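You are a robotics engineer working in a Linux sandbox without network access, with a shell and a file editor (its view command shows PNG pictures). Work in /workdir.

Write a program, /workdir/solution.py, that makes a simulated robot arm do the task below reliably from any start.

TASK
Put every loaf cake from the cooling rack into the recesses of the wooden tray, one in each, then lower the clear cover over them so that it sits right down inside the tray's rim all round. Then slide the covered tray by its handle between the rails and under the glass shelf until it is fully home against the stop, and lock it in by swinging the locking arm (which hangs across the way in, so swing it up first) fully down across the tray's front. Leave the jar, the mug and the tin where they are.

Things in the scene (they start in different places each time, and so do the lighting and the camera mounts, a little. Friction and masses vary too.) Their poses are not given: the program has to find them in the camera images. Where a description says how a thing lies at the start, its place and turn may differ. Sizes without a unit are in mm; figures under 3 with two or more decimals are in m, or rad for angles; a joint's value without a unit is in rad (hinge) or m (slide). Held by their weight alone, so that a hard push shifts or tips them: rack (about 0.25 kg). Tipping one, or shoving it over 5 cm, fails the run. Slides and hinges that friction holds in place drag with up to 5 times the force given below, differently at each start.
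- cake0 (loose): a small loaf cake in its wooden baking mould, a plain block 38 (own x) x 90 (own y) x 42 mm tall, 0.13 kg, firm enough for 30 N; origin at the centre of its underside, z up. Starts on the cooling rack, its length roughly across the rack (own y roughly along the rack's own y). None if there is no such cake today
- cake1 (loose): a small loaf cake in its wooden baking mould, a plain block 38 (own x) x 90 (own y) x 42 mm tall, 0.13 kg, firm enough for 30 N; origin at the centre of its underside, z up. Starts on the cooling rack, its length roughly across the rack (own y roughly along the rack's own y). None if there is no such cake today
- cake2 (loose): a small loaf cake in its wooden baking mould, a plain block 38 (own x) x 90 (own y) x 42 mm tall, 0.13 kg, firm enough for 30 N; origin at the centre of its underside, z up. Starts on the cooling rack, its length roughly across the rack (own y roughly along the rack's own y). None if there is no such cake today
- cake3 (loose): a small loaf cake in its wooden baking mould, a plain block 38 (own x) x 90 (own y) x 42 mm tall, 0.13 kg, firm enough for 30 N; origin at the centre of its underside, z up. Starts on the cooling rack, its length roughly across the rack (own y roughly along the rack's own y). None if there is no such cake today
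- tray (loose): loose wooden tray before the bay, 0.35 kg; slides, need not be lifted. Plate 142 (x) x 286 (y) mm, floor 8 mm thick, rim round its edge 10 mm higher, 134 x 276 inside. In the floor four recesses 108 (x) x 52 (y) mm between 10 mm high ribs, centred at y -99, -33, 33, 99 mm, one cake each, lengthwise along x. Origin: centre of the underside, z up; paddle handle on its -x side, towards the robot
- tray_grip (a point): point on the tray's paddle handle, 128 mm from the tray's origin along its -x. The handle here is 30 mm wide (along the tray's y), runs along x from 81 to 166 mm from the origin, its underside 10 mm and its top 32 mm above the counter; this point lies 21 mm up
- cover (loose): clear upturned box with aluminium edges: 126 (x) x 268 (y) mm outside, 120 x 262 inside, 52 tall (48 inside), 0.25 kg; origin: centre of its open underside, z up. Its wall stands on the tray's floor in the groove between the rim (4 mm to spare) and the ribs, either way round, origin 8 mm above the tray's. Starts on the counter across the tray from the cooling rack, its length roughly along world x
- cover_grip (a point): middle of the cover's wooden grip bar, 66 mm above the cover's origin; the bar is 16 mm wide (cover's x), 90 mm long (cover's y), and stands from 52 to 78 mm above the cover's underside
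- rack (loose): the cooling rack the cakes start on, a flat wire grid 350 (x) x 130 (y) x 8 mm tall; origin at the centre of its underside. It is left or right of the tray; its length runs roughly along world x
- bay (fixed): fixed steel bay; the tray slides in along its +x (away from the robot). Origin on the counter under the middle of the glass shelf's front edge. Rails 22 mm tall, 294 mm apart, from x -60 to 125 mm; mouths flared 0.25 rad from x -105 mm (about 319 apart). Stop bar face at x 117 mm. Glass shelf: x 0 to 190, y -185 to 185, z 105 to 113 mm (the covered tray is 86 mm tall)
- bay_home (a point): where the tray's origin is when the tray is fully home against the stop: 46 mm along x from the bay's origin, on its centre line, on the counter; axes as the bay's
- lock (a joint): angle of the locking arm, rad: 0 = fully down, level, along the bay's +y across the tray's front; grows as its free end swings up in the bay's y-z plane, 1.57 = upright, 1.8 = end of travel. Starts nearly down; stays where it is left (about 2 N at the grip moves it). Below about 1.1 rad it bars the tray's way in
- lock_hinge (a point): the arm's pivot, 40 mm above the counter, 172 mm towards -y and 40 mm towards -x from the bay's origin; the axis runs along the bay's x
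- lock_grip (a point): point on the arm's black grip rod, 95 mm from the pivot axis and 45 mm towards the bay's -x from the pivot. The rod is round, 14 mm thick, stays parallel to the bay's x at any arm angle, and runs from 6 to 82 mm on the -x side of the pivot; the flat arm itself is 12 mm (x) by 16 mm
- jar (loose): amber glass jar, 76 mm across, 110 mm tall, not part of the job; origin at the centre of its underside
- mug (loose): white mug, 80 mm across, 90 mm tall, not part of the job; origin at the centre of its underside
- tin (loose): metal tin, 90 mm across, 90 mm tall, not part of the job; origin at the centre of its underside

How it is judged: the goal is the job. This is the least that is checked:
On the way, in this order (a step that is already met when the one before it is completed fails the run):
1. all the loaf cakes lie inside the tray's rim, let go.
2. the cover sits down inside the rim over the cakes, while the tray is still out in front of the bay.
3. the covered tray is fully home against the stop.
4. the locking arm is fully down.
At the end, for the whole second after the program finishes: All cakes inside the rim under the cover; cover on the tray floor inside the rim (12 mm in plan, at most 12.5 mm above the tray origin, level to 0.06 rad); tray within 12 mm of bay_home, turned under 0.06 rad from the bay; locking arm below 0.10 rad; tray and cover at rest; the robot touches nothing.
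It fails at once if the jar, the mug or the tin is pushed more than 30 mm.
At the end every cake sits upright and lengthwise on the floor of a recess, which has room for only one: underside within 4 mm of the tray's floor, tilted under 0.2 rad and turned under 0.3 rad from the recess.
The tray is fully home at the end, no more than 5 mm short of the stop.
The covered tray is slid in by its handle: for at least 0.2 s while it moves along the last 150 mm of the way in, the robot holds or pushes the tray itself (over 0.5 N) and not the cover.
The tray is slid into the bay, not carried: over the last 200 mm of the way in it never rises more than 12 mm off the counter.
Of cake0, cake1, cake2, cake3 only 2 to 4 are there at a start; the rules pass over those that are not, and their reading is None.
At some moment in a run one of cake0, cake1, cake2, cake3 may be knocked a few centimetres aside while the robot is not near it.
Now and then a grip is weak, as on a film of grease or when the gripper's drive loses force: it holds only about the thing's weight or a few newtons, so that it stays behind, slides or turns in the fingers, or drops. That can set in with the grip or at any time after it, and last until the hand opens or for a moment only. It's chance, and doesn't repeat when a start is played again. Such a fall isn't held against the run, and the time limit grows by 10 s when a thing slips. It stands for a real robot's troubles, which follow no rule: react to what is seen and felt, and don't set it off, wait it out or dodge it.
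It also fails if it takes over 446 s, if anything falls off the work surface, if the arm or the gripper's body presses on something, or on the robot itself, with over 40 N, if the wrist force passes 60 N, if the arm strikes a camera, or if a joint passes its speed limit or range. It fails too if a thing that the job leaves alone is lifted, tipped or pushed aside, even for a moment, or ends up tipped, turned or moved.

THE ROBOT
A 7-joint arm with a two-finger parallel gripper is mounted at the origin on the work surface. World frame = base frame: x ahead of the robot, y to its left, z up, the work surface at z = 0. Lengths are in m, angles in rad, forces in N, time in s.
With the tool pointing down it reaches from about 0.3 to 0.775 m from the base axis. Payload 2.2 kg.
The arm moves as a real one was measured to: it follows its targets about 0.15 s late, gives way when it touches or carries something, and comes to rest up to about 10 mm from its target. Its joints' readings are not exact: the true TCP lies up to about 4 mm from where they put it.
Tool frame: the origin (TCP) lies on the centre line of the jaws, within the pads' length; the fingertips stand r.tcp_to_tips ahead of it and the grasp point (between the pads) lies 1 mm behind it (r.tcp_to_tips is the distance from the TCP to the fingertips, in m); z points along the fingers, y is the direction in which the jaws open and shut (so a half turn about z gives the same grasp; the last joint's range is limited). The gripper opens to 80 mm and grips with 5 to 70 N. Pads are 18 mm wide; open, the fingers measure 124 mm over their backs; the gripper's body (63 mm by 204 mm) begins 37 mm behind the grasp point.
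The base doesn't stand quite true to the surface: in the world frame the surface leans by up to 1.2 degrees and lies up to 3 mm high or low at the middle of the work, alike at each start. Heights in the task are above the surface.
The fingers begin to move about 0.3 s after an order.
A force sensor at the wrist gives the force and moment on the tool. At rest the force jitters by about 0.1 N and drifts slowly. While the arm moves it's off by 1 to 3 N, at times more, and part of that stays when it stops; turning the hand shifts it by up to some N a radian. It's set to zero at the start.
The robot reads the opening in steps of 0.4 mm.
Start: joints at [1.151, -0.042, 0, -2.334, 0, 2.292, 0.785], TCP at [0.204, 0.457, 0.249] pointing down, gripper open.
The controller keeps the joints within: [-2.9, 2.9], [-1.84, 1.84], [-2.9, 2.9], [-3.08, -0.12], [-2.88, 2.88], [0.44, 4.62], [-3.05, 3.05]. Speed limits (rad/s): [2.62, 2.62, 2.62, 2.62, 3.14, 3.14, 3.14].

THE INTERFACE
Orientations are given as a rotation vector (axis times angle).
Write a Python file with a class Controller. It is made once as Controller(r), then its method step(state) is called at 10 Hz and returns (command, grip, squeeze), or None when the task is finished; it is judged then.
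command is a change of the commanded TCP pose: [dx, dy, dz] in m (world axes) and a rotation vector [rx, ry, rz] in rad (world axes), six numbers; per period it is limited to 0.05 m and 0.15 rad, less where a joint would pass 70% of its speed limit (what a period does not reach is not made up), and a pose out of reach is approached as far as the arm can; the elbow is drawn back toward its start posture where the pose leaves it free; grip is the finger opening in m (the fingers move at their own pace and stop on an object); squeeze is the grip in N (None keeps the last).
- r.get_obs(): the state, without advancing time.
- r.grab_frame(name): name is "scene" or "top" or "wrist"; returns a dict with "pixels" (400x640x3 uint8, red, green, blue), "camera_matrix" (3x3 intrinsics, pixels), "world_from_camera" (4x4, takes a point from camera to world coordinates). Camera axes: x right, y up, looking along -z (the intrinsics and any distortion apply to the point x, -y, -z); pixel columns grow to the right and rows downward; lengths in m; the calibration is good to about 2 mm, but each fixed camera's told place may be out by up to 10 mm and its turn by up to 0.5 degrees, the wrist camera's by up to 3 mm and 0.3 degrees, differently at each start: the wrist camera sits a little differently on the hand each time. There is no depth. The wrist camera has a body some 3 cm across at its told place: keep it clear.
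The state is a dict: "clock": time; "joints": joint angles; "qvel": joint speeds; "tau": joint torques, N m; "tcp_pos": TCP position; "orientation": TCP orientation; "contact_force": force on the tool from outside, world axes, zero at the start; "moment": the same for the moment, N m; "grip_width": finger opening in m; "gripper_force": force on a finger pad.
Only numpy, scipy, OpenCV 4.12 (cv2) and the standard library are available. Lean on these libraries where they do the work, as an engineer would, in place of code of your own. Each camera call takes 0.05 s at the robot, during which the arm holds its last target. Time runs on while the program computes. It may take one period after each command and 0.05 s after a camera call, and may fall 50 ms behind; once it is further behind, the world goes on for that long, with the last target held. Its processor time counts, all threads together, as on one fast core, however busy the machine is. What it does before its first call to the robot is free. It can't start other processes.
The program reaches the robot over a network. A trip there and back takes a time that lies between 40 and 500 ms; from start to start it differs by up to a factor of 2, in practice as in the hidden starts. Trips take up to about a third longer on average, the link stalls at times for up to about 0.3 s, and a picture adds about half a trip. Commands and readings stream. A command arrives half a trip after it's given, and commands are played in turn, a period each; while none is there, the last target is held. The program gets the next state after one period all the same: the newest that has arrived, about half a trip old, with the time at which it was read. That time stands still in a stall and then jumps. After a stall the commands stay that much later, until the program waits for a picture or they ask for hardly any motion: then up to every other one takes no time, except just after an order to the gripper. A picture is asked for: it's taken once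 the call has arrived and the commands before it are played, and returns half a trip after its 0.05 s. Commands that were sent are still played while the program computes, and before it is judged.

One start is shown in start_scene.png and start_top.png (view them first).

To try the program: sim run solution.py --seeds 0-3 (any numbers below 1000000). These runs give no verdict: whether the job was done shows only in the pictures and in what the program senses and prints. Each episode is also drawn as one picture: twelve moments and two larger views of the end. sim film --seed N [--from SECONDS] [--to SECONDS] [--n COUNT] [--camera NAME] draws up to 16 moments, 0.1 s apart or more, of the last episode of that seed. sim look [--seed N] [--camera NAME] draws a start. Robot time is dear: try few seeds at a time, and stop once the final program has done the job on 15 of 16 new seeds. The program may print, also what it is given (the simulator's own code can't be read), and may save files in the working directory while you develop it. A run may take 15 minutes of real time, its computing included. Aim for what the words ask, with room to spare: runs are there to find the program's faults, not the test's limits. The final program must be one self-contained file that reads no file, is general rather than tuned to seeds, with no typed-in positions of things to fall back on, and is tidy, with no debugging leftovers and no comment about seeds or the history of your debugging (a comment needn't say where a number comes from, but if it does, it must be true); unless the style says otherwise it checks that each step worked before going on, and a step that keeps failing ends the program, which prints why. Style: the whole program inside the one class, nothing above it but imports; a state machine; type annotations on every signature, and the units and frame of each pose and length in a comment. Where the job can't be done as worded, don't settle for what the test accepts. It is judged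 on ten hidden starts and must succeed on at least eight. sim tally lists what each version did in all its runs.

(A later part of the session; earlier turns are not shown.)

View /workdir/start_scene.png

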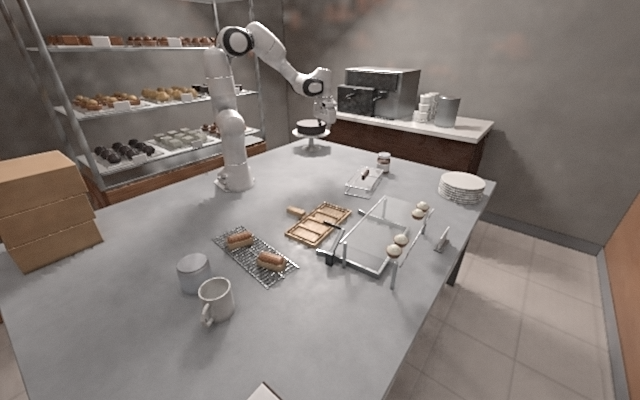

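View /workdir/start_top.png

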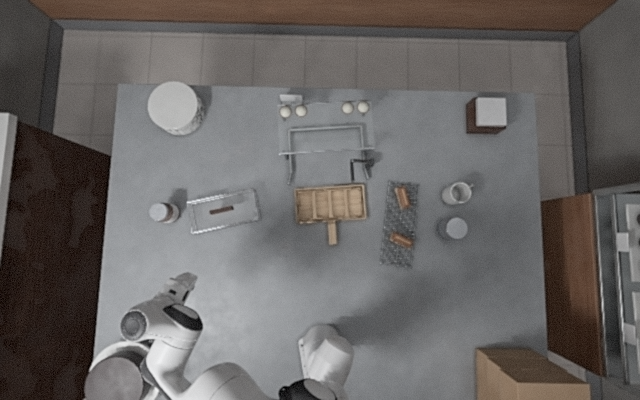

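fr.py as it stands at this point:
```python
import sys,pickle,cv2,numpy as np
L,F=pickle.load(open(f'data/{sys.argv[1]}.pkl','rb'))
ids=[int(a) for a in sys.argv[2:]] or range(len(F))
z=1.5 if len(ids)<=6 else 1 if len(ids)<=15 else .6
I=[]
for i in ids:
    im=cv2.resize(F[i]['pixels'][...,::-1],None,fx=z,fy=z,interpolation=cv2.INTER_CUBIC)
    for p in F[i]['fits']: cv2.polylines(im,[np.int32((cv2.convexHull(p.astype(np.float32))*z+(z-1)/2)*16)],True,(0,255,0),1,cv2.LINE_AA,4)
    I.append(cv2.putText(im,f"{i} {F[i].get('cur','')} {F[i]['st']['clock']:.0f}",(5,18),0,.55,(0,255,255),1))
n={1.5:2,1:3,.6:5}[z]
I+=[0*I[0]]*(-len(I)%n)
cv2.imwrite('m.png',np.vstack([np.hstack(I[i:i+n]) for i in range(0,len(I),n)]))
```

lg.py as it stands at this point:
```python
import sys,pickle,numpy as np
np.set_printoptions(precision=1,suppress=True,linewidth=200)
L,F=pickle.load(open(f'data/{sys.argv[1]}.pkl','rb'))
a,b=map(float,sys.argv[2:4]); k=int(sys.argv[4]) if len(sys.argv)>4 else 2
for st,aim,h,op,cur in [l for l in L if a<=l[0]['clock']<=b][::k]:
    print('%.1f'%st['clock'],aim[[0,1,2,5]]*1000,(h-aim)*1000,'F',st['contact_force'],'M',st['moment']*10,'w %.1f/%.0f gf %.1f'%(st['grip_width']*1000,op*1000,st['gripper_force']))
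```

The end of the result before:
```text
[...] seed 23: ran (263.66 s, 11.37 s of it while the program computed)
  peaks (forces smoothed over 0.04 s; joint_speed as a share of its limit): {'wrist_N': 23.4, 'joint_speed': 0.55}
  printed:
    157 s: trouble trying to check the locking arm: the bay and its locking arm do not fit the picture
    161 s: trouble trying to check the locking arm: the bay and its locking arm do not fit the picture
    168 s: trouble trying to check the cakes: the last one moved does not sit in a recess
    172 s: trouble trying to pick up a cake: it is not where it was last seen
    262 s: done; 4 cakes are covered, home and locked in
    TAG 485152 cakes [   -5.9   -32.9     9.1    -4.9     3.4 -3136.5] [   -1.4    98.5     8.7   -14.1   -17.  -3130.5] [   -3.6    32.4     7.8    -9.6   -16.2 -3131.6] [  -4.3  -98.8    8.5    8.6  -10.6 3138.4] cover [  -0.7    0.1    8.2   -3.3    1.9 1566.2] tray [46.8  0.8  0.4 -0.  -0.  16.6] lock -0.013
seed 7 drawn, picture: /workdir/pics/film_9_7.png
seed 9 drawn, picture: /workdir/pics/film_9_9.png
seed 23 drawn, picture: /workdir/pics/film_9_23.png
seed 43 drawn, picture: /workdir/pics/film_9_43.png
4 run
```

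```bash
cd /workdir; awk '$1>88 && $1<142' data/656718.txt; echo; awk '$1>66 && $1<105' data/658341.txt; echo; awk '$1>150 && $1<166' data/563096.txt; echo;  awk '$1>150 && $1<195' data/485152.txt
```

```text
90.0   fit#22 ['grey', 'grey', 'red'] [100 100  89  93  80  59] [100 100 100 100 100 100] [ -0.2  -0.8   2.2 -14.1   9.  -48.1]
92.8   fit#23 ['grey', 'red', 'any'] [100  80  80] [100 100 100] [-0.8  0.  -1.6  0.6  7.5 -4.1]
95.0   settle 1.8s [-1.5  0.9  0.5  0.5 -4.  -4. ]
96.8   settle 0.1s [-0.4  1.1  0.9 -2.3 -9.2 -4.9]
98.2 == _place_cake
100.6   fit#24 ['grey', 'red', 'any'] [23 52 48 44] [69 52 34 42] [  0.1  -0.   -0.1   2.7 -16.1  33.8]
100.6 SETBACK it has turned in the fingers
100.6 == _back_off
107.4   lowered 18.7 [-0.9  0.5  3.8] [  3.1  -2.2  -0.6 -15.5   2.9   4.4]
110.0 == _check_cakes
115.2   fit#26 ['warm', 'warm', 'warm'] [ 99 100  69  58] [100 100 100 100] [ 0.2 -0.6 -0.1  0.  -0.  -2. ]
115.2   fit#26 ['grey', 'grey', 'red'] [ 54 100  84  90  92  67] [100 100 100 100 100 100] [-0.8  1.   1.5 11.4  0.2 24.8]
115.2   fit#26 ['grey', 'grey', 'red'] [98 77 80 82 94 87] [100 100 100 100 100 100] [ -0.2   1.2  -0.2 -11.9  19.3  35.4]
115.2 [  23.4 -492.   106.9  -45.2  -29.4 1056.9] [ -3.4  99.4   7.8 -11.9  19.3   7.4] [-1.8 33.1  9.5 11.4  0.2 -3.1]
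115.2 == _pick_cake
121.0   fit#28 ['grey', 'grey', 'red'] [100 100  95  75  60  53] [100 100 100 100 100 100] [ -1.7   6.8   0.7 283.1  36.7   8.6]
121.0   fit#28 ['grey', 'grey', 'red'] [31 32 41 41 28 57] [100 100 100 100 100 100] [  -4.5   -7.1    4.7 -123.7  129.1   25.5]
123.7   fit#29 ['grey', 'red', 'any'] [95 79 80] [100 100 100] [ -0.8  -0.9  -0.8 -12.8  20.   -9.5]
126.0   settle 2.0s [ 0.2  0.3  0.3 -1.6 -7.9  4.7]
127.8 SETBACK the hand meets something on its way down
127.8 == _back_off
128.5 == _pick_cake
132.3   fit#31 ['grey', 'grey', 'red'] [100 100  84  89  62  75] [100 100 100 100 100 100] [ -2.8   9.1   0.7 264.5  46.9   8.6]
134.9   fit#32 ['grey', 'red', 'any'] [100  82  85] [100 100 100] [-0.6  0.  -1.2  5.8  7.7 -7.1]
137.2   settle 1.8s [ 0.   0.7  0.2  0.2 -3.3  3.7]
139.4 SETBACK the hand meets something on its way down
139.4 == _back_off
140.3 == _pick_cake

67.8   fit#18 ['grey', 'red', 'any'] [100  69  54  94] [67 47 32 39] [-0.2  0.2 -0.2 -8.2 -4.1 -4.5]
67.8   in hand [ -0.2  -0.5 -30.3  -9.9   0.7  -2.1]
71.8   settle 3.7s [ 0.   0.1 -0.2 -0.9 -0.2 -0.3]
73.9   lowered 0.5 [-0.9  0.4  4.1] [ 0.2 -0.1  3.5 -2.5 -0.4 -0.6]
75.6 == _check_cakes
79.2   fit#20 ['warm', 'warm', 'warm'] [97 98 31  8] [100 100 100 100] [ 0.3 -0.  -0.1  0.   0.   1.3]
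79.2   fit#20 ['grey', 'grey', 'red'] [83 89 85 74 42 47] [100 100 100 100 100 100] [ -1.9  -4.3   0.6 -87.6  48.9 -31.5]
79.2   fit#20 ['grey', 'grey', 'red'] [100 100  98  89  73  53] [100 100 100 100 100 100] [ -3.   -1.5   0.8 -18.2  37.7   2.9]
79.2 [-110.   334.6    8.1   -0.    -0.  1198.7] [ -1.1 -33.5   8.9 -18.2  37.7   1.6] [  -8.  -100.3    8.7  -87.6   48.9  -32.8] [-182.   346.7    8.1   -0.    -0.  1278.7]
79.2 == _pick_cake
83.9   fit#22 ['grey', 'grey', 'red'] [100 100  84  90  73  76] [100 100 100 100 100 100] [-1.7  2.6 -0.6 19.3  3.  34.4]
83.9   fit#22 ['grey', 'grey', 'red'] [100 100  88  90  85  80] [100 100 100 100 100 100] [-1.6  3.8 -0.9 11.5  1.9 83.2]
86.7   fit#23 ['grey', 'red', 'any'] [100  82  83] [100 100 100] [-0.1 -0.  -0.3 -3.9  8.4  5.2]
88.8   settle 1.7s [-1.3 -0.2  0.3 -0.1  4.   1.7]
91.0 SETBACK the hand meets something on its way down
91.0 == _back_off
91.9 == _pick_cake
95.3   fit#25 ['grey', 'grey', 'red'] [100 100  91  90  73  79] [100 100 100 100 100 100] [-0.7  0.5  0.4  2.5  1.5 33.1]
95.3   fit#25 ['grey', 'grey', 'red'] [100 100  88  92  88  89] [100 100 100 100 100 100] [-0.4  2.6 -0.3  9.5 -6.7 80.1]
97.8   fit#26 ['grey', 'red', 'any'] [100  85  86] [100 100 100] [ 0.4  0.6 -0.1  3.3  1.7 -6.5]
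101.3   settle 3.1s [-0.4 -0.7 -0.3  0.3  1.2  6.3]
103.5 SETBACK the hand meets something on its way down
103.5 == _back_off
104.4 == _pick_cake

152.1 == _check_lock
155.9   fit#36 ['dark', 'dark'] [72  0] [100   0] [  0.7   0.   -0.    0.   -0.    0.1 -11. ]
155.9 SETBACK the bay and its locking arm do not fit the picture
155.9 == _back_off
156.4 == _check_lock
159.6   fit#38 ['dark', 'dark'] [ 0 76] [  0 100] [  0.8  -0.   -0.    0.   -0.    0.2 -13.4]
159.6 SETBACK the bay and its locking arm do not fit the picture
159.6 == _back_off
160.1 == _check_lock
163.6   fit#40 ['dark', 'dark'] [59 92] [100  11] [-0.3 -0.1 -0.   0.  -0.  -0.9  5.9]
163.6 tray in bay [-195.    10.1   -0.4   -0.    -0.    56.9] lock 1.531
163.6 == _check_cakes

152.6 == _check_lock
156.4   fit#36 ['dark', 'dark'] [68  0] [100   0] [ 0.  -0.1 -0.   0.  -0.  -0.1  4.5]
156.4 SETBACK the bay and its locking arm do not fit the picture
156.4 == _back_off
156.9 == _check_lock
160.5   fit#38 ['dark', 'dark'] [ 0 78] [  0 100] [ 0.2 -0.  -0.   0.  -0.  -0.   3.5]
160.5 SETBACK the bay and its locking arm do not fit the picture
160.5 == _back_off
161.0 == _check_lock
164.4   fit#40 ['dark', 'dark'] [69 92] [100  36] [-0.8 -0.1 -0.   0.  -0.  -0.4  4. ]
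164.4 tray in bay [-195.9    8.3   -0.3   -0.    -0.   -38. ] lock 1.454
164.4 == _check_cakes
168.1   fit#42 ['warm', 'warm', 'warm'] [99 99 27 50] [100 100  38  38] [-0.3  0.5 -0.1 -0.  -0.  11.1]
168.1   fit#42 ['grey', 'grey', 'red'] [85 90 70 76 52 45] [100 100 100 100 100 100] [ -3.1  -4.5   0.5 -79.1 100.9 -55.5]
168.1   fit#42 ['grey', 'grey', 'red'] [100 100  80  98  82  92] [100 100 100 100 100 100] [-0.7  0.2  0.1 -3.2  6.3 -3.8]
168.1   fit#42 ['grey', 'grey', 'red'] [100 100  90  99  91  46] [100 100 100 100 100 100] [ -0.5  -0.3   1.1 -11.3  -5.3   1.5]
168.1   fit#42 ['grey', 'grey', 'red'] [100 100  79  91  85  90] [100 100 100 100 100 100] [-0.6  2.1 -0.1  7.3 23.2  3.2]
168.1 [   -5.8   -33.1     8.2    -3.2     6.3 -3138.1] [   2.6  101.1    8.6  -79.1  100.9 3093.5] [   -3.     32.1     9.2   -11.3    -5.3 -3132.8] [   -2.8   -99.      8.      7.3    23.2 -3131.1]
168.1 == _pick_cake
172.5   fit#44 ['grey', 'grey', 'red'] [64 58 76 87 83 87] [100 100 100 100 100 100] [-3.3  0.3  3.2 -3.7 95.  -0.7]
172.5   fit#44 ['grey', 'grey', 'red'] [100 100  78  90  90  76] [100 100 100  92 100  87] [ -0.2  -1.3   1.6 -19.9 -15.1 -10.1]
172.5   fit#44 ['grey', 'grey', 'red'] [ 97 100  87  88  72  87] [100 100 100 100 100 100] [  0.1   0.3  -0.4 -10.   12.    3.6]
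172.5   fit#44 ['grey', 'grey', 'red'] [27 14 33 53 39 42] [100  56 100  56 100  51] [ 6.  -1.   3.7 74.7 76.3 37.5]
172.5 == _survey
175.0 [  -6.8  -31.5    9.7  -19.9  -15.1 3138.8] [   2.6  101.1    8.6  -79.1  100.9 3093.5] [   -2.     31.9     7.7   -10.     12.  -3130.7] [   -2.8   -99.      8.      7.3    23.2 -3131.1]
175.0 == _pick_cake
180.8   fit#47 ['grey', 'grey', 'red'] [100 100  95  88  80  46] [100 100 100 100 100 100] [ 1.4  0.6  1.  -7.7 -6.1 -6.7]
180.8   fit#47 ['grey', 'grey', 'red'] [100 100  88  74  77  73] [100 100 100 100 100 100] [  1.6  -1.    0.2 -47.5 -16.8 -11.9]
180.8   fit#47 ['grey', 'grey', 'red'] [100 100  86  98  65  87] [100 100 100 100 100 100] [  1.1   0.6   0.1   0.1 -11.   -2.5]
180.8   fit#47 ['grey', 'grey', 'red'] [20  4 38 29 36 42] [ 90 100  73 100  64 100] [ 6.5  0.6  6.5 65.9 42.2 61.6]
180.8 == _check_cakes
184.5   fit#49 ['warm', 'warm', 'warm'] [97 97 82 60] [100 100 100 100] [ 0.2 -0.4 -0.1 -0.  -0.  10.8]
184.5   fit#49 ['grey', 'grey', 'red'] [100 100  86  93  75  67] [100 100 100 100 100 100] [  0.9  -2.    0.6 -14.1 -17.    3.4]
184.5   fit#49 ['grey', 'grey', 'red'] [100 100  88  93  85  92] [100 100 100 100 100 100] [ 1.5  0.2  1.  -4.9  3.4 -2.6]
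184.5   fit#49 ['grey', 'grey', 'red'] [100 100  97  91  93  83] [100 100 100 100 100 100] [  2.1  -0.3  -0.3  -9.6 -16.2   2.3]
184.5   fit#49 ['grey', 'grey', 'red'] [100 100  89  77  78  77] [100 100 100 100 100 100] [  0.9   1.8   0.3   8.6 -10.6 -10.8]
184.5 [   -5.9   -32.9     9.1    -4.9     3.4 -3136.5] [   -1.4    98.5     8.7   -14.1   -17.  -3130.5] [   -3.6    32.4     7.8    -9.6   -16.2 -3131.6] [  -4.3  -98.8    8.5    8.6  -10.6 3138.4]
184.5 == _pick_cover
189.4   fit#51 ['bar', 'bar'] [ 96 100] [100 100] [ 0.5 -0.9  0.9 -1.  12.8 10.3]
189.4   fit#51 ['bar', 'bar', 'metal'] [ 94 100  99 100 100 100] [100 100  72  67  73  69] [  0.6  -0.4  -0.2  -4.5 -10.1  -0.3]
193.1   settle 1.7s [-1.1  1.1  1.8  1.1 -2.9 -9. ]
```

```bash
cd /workdir; python3 fr.py 656718 23 24 25 26 28 29; cp m.png m2.png;  python3 fr.py 658341 19 20 22 23; cp m.png m3.png; python3 fr.py 485152 41 42 43 44; python3 lg.py 656718 96 110 4; python3 lg.py 658341 88 91
```

View /workdir/m2.png

View /workdir/m3.png

View /workdir/m.png

```text
96.0 [ 574.5 -440.    40.2 1071.9] [-7.4  5.7 21.9  2.3 -7.8 -4. ] F [-0.8  0.2 -0.2] M [1.5 3.6 0.1] w 57.8/58 gf 0.0
96.5 [ 574.5 -440.    40.2 1071.9] [-3.3  3.2  5.1  2.  -9.4 -4.6] F [-0.4 -0.2  0.1] M [1.6 3.6 0.1] w 57.8/58 gf 0.0
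96.8 [ 574.5 -440.    40.2 1071.9] [-0.4  1.1  0.9 -2.3 -9.2 -4.9] F [ 0.1 -0.2 -0.1] M [1.5 3.5 0.1] w 57.8/0 gf 0.0
97.2 [ 574.5 -440.    40.2 1071.9] [-0.3  1.2  0.9 -2.5 -9.3 -4.8] F [ 0.  -0.1 -0.2] M [1.6 3.5 0.1] w 57.8/0 gf 0.0
97.6 [ 574.5 -440.    40.2 1071.9] [-0.3  1.2  0.9 -2.5 -9.2 -4.2] F [-0.1 -0.  -0.2] M [1.6 3.6 0.1] w 57.8/0 gf 0.0
98.0 [ 574.5 -440.    40.2 1071.9] [-0.3  1.1  1.  -2.6 -9.1 -3.5] F [ 0.2 -0.2 -0.2] M [1.5 3.4 0. ] w 41.2/0 gf 19.1
98.7 [ 576.6 -440.9   72.1 1070.2] [ -2.4   2.1 -30.8 -86.7  -3.7  -0.7] F [-0.1 -0.1 -0.4] M [1.9 3.7 0.1] w 41.2/0 gf 19.1
99.1 [ 579.  -442.   108.4 1068.2] [  -2.9    1.7  -64.8 -187.4    4.6    3.2] F [-0.7 -0.  -1.9] M [2.6 5.4 0.3] w 41.2/0 gf 19.0
99.5 [ 581.1 -442.9  140.2 1066.5] [   4.7   -1.3  -64.3 -211.7   -4.    20.9] F [-1.3  0.1 -3.1] M [1.4 3.5 0.1] w 41.2/0 gf 19.0
100.7 [ 581.2 -442.9  138.3 1066.8] [  6.   -1.9  -1.3 -44.3 -28.8  18.3] F [-0.3 -0.  -1.2] M [-0.6  1.1  0. ] w 41.2/0 gf 19.0
101.2 [ 581.6 -443.   130.4 1068.2] [  5.5  -1.8   6.6 -41.  -26.6  17. ] F [ 0.   0.2 -1.5] M [-0.5  1.  -0. ] w 41.2/0 gf 19.0
101.5 [ 582.1 -443.2  122.6 1069.5] [  4.9  -1.6  13.9 -36.9 -24.7  15.6] F [-0.1  0.3 -1. ] M [-0.6  1.  -0. ] w 41.2/0 gf 19.0
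101.9 [ 582.5 -443.3  114.7 1070.8] [  2.8  -0.2  14.3 -23.8 -24.7  13.7] F [ 0.1 -0.3 -1.2] M [-0.7  0.9  0. ] w 41.2/0 gf 19.0
102.4 [ 582.9 -443.5  106.8 1072.2] [  0.7   1.2  14.7 -10.6 -24.7  11.7] F [-0.2  0.2 -1.4] M [-0.9  0.7 -0.1] w 41.2/0 gf 19.0
102.6 [ 583.4 -443.6   99.  1073.5] [ -0.8   2.   17.7  -2.2 -23.6  10. ] F [-0.5 -0.2 -1.2] M [-0.9  0.8  0. ] w 41.2/0 gf 19.0
103.0 [ 583.8 -443.7   91.1 1074.8] [ -1.1   1.8  18.   -0.7 -21.1   7.9] F [-0.2  0.1 -0.6] M [-0.8  0.7  0. ] w 41.2/0 gf 19.0
103.5 [ 584.2 -443.9   83.3 1076.2] [ -1.5   1.4  16.   -0.5 -18.2   5.5] F [-0.3  0.1 -1.6] M [-0.8  0.7 -0. ] w 41.2/0 gf 19.0
103.9 [ 584.7 -444.    75.4 1077.5] [ -2.    1.3  17.9   0.7 -15.7   3.5] F [ 0.4 -0.2 -1.6] M [-0.6  0.7 -0. ] w 41.2/0 gf 19.0
104.3 [ 585.1 -444.2   67.6 1078.8] [ -2.5   1.3  17.9   1.4 -12.9   1.5] F [-0.3 -0.1 -1.2] M [-0.7  0.8  0. ] w 41.2/0 gf 19.0
104.8 [ 585.5 -444.3   59.7 1080.2] [ -3.1   1.3  17.3   2.1 -10.2  -0.6] F [-0.  -0.3 -1.7] M [-0.8  0.9 -0. ] w 41.2/0 gf 19.0
105.2 [ 586.  -444.4   51.8 1081.5] [-3.5  1.3 17.7  3.  -7.5 -2.6] F [-0.2  0.3 -1.1] M [-0.6  0.9 -0. ] w 41.2/0 gf 19.0
105.5 [ 586.4 -444.6   44.  1082.8] [-3.8  1.1 18.3  4.  -4.9 -4.5] F [-0.6  0.2 -1.6] M [-0.7  0.9 -0. ] w 41.2/0 gf 19.0
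106.0 [ 586.9 -444.7   36.1 1084.2] [-4.2  1.2 18.6  5.7 -2.7 -6.4] F [-1.4  0.5 -0.3] M [-0.2  1.9 -0.1] w 41.2/0 gf 19.7
106.4 [ 587.2 -444.8   30.2 1085.2] [-3.3  0.5 19.5  2.3 -0.4 -7.4] F [-1.7  0.9  2.9] M [-0.3  1.5  0.1] w 41.2/0 gf 20.5
106.8 [ 584.3 -444.6   49.5 1078.4] [ 1.3 -0.9 -0.5 -6.7  1.2  2.1] F [-2.6  1.6  9.2] M [-0.5  0.7  0.3] w 41.2/0 gf 22.2
107.2 [ 584.3 -444.6   49.5 1078.4] [  3.   -2.1  -0.7 -15.4   2.8   4.3] F [-1.5  0.7  5.4] M [-0.2  0.8  0.3] w 41.2/0 gf 21.5
107.5 [ 587.4 -446.8   48.9 1082.8] [ 0. -0.  0.  0. -0. -0.] F [-1.5  0.6  2.5] M [-0.2  1.2  0.2] w 41.2/0 gf 20.5
107.9 [ 587.4 -446.8   48.9 1082.8] [ 0. -0.  0. -0.  0.  0.] F [-1.   0.7  2.9] M [-0.2  1.2  0.1] w 41.2/53 gf 20.5
108.3 [ 587.4 -446.8   48.9 1082.8] [ 0. -0.  0. -0.  0.  0.] F [-1.3  0.4  2.9] M [-0.2  1.2  0.2] w 41.2/53 gf 20.5
108.7 [ 587.4 -446.8   48.9 1082.8] [-0.1  0.  -0.1  0.2 -0.   0. ] F [-0.7  0.1 -0.2] M [ 0.   2.2 -0.1] w 53.3/53 gf 0.3
109.2 [ 587.4 -446.8   70.8 1082.8] [ -0.1   0.  -21.9   0.2  -0.   -0. ] F [-0.8  0.1  0. ] M [ 0.1  2.3 -0.1] w 53.3/53 gf 0.4
109.5 [ 587.4 -446.8   95.4 1082.8] [ -0.1   0.  -46.6 -14.9  -8.6  -0. ] F [-0.6  0.2 -0.3] M [ 0.1  2.3 -0. ] w 53.3/53 gf 0.4
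109.9 [ 587.4 -446.8  130.  1082.8] [  5.5  -4.  -60.7 -83.5 -29.7   1.5] F [ 0.2 -0.2  0.3] M [-0.3  1.2 -0. ] w 53.3/53 gf 0.0
88.0 [ 408.6  362.5   70.9 1203.2] [ -1.4  -4.6   2.4 -14.1  16.9  -5.1] F [ 0.3 -0.5 -0. ] M [-1.5 -3.5 -0.1] w 57.8/58 gf 0.0
88.2 [ 408.6  362.5   70.9 1203.2] [ -1.4  -4.5   2.4 -13.8  16.7  -5.1] F [ 0.2 -0.2 -0.4] M [-1.6 -3.5 -0.1] w 57.8/58 gf 0.0
88.4 [ 408.6  362.5   70.9 1203.2] [ -1.5  -4.3   2.4 -12.5  15.3  -4.6] F [-0.  -1.  -0.6] M [-2.  -3.5 -0.1] w 57.8/58 gf 0.0
88.6 [ 408.6  362.5   70.9 1203.2] [-1.8 -0.8  1.2 -2.   5.3  0.4] F [ 0.2  0.1 -0.4] M [-1.6 -3.6 -0.1] w 57.8/58 gf 0.0
88.8 [ 407.5  362.9   66.7 1203.2] [-0.3 -0.6  4.5 -0.1  4.   1.7] F [ 0.2 -0.1 -0.5] M [-1.8 -3.8 -0.1] w 57.8/58 gf 0.0
89.0 [ 405.4  363.7   58.2 1203.2] [ 2.  -1.3 13.1 -0.1  3.4  1.8] F [ 0.4 -0.3 -0.3] M [-1.9 -3.7 -0.1] w 57.8/58 gf 0.0
89.2 [ 403.3  364.5   49.8 1203.2] [ 4.1 -2.  21.5  0.1  3.3  1.9] F [ 0.  -0.4 -0.4] M [-1.8 -3.7 -0.1] w 57.8/58 gf 0.0
89.4 [ 401.2  365.3   41.3 1203.2] [ 5.8 -3.  29.2  1.4  4.1  2. ] F [ 0.1 -0.2  0. ] M [-1.7 -3.8 -0.1] w 57.8/58 gf 0.0
89.6 [ 400.1  365.7   37.1 1203.2] [ 3.9 -3.6 26.2  7.6  9.1  3.3] F [-0.2  0.2  0.1] M [-1.8 -3.8 -0.1] w 57.8/58 gf 0.0
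89.8 [ 400.1  365.7   37.1 1203.2] [ 1.5 -2.9 15.8  9.5  9.6  3.4] F [ 0.2 -0.8 -0.5] M [-1.7 -3.8 -0.1] w 57.8/58 gf 0.0
90.0 [ 400.1  365.7   37.1 1203.2] [ 0.3 -2.  10.2 10.2  7.6  3.7] F [-0.  -1.6  5. ] M [-2.7  0.9  1.1] w 57.8/58 gf 2.5
90.2 [ 400.3  364.    47.2 1207.5] [ 0.   0.1  0.   0.2 -0.4  0.3] F [ 0.3 -2.5  8.4] M [-3.4  2.8  1.7] w 57.8/58 gf 4.4
90.4 [ 400.3  364.    47.2 1207.5] [ 0.   0.1  0.   0.2 -0.5  0.5] F [ 0.3 -2.7  8.6] M [-3.4  2.7  1.7] w 57.8/58 gf 4.4
90.6 [ 400.3  364.    47.2 1207.5] [ 0.   0.  -0.   0.2 -0.5  0.5] F [ 0.6 -2.7  8.5] M [-3.5  2.7  1.7] w 57.8/58 gf 4.4
90.8 [ 400.3  364.    47.2 1207.5] [ 0.3  0.3  0.2 -0.2 -1.1  0.4] F [-1.1 -1.2  4. ] M [-2.4  1.8  1. ] w 57.8/58 gf 2.3
```

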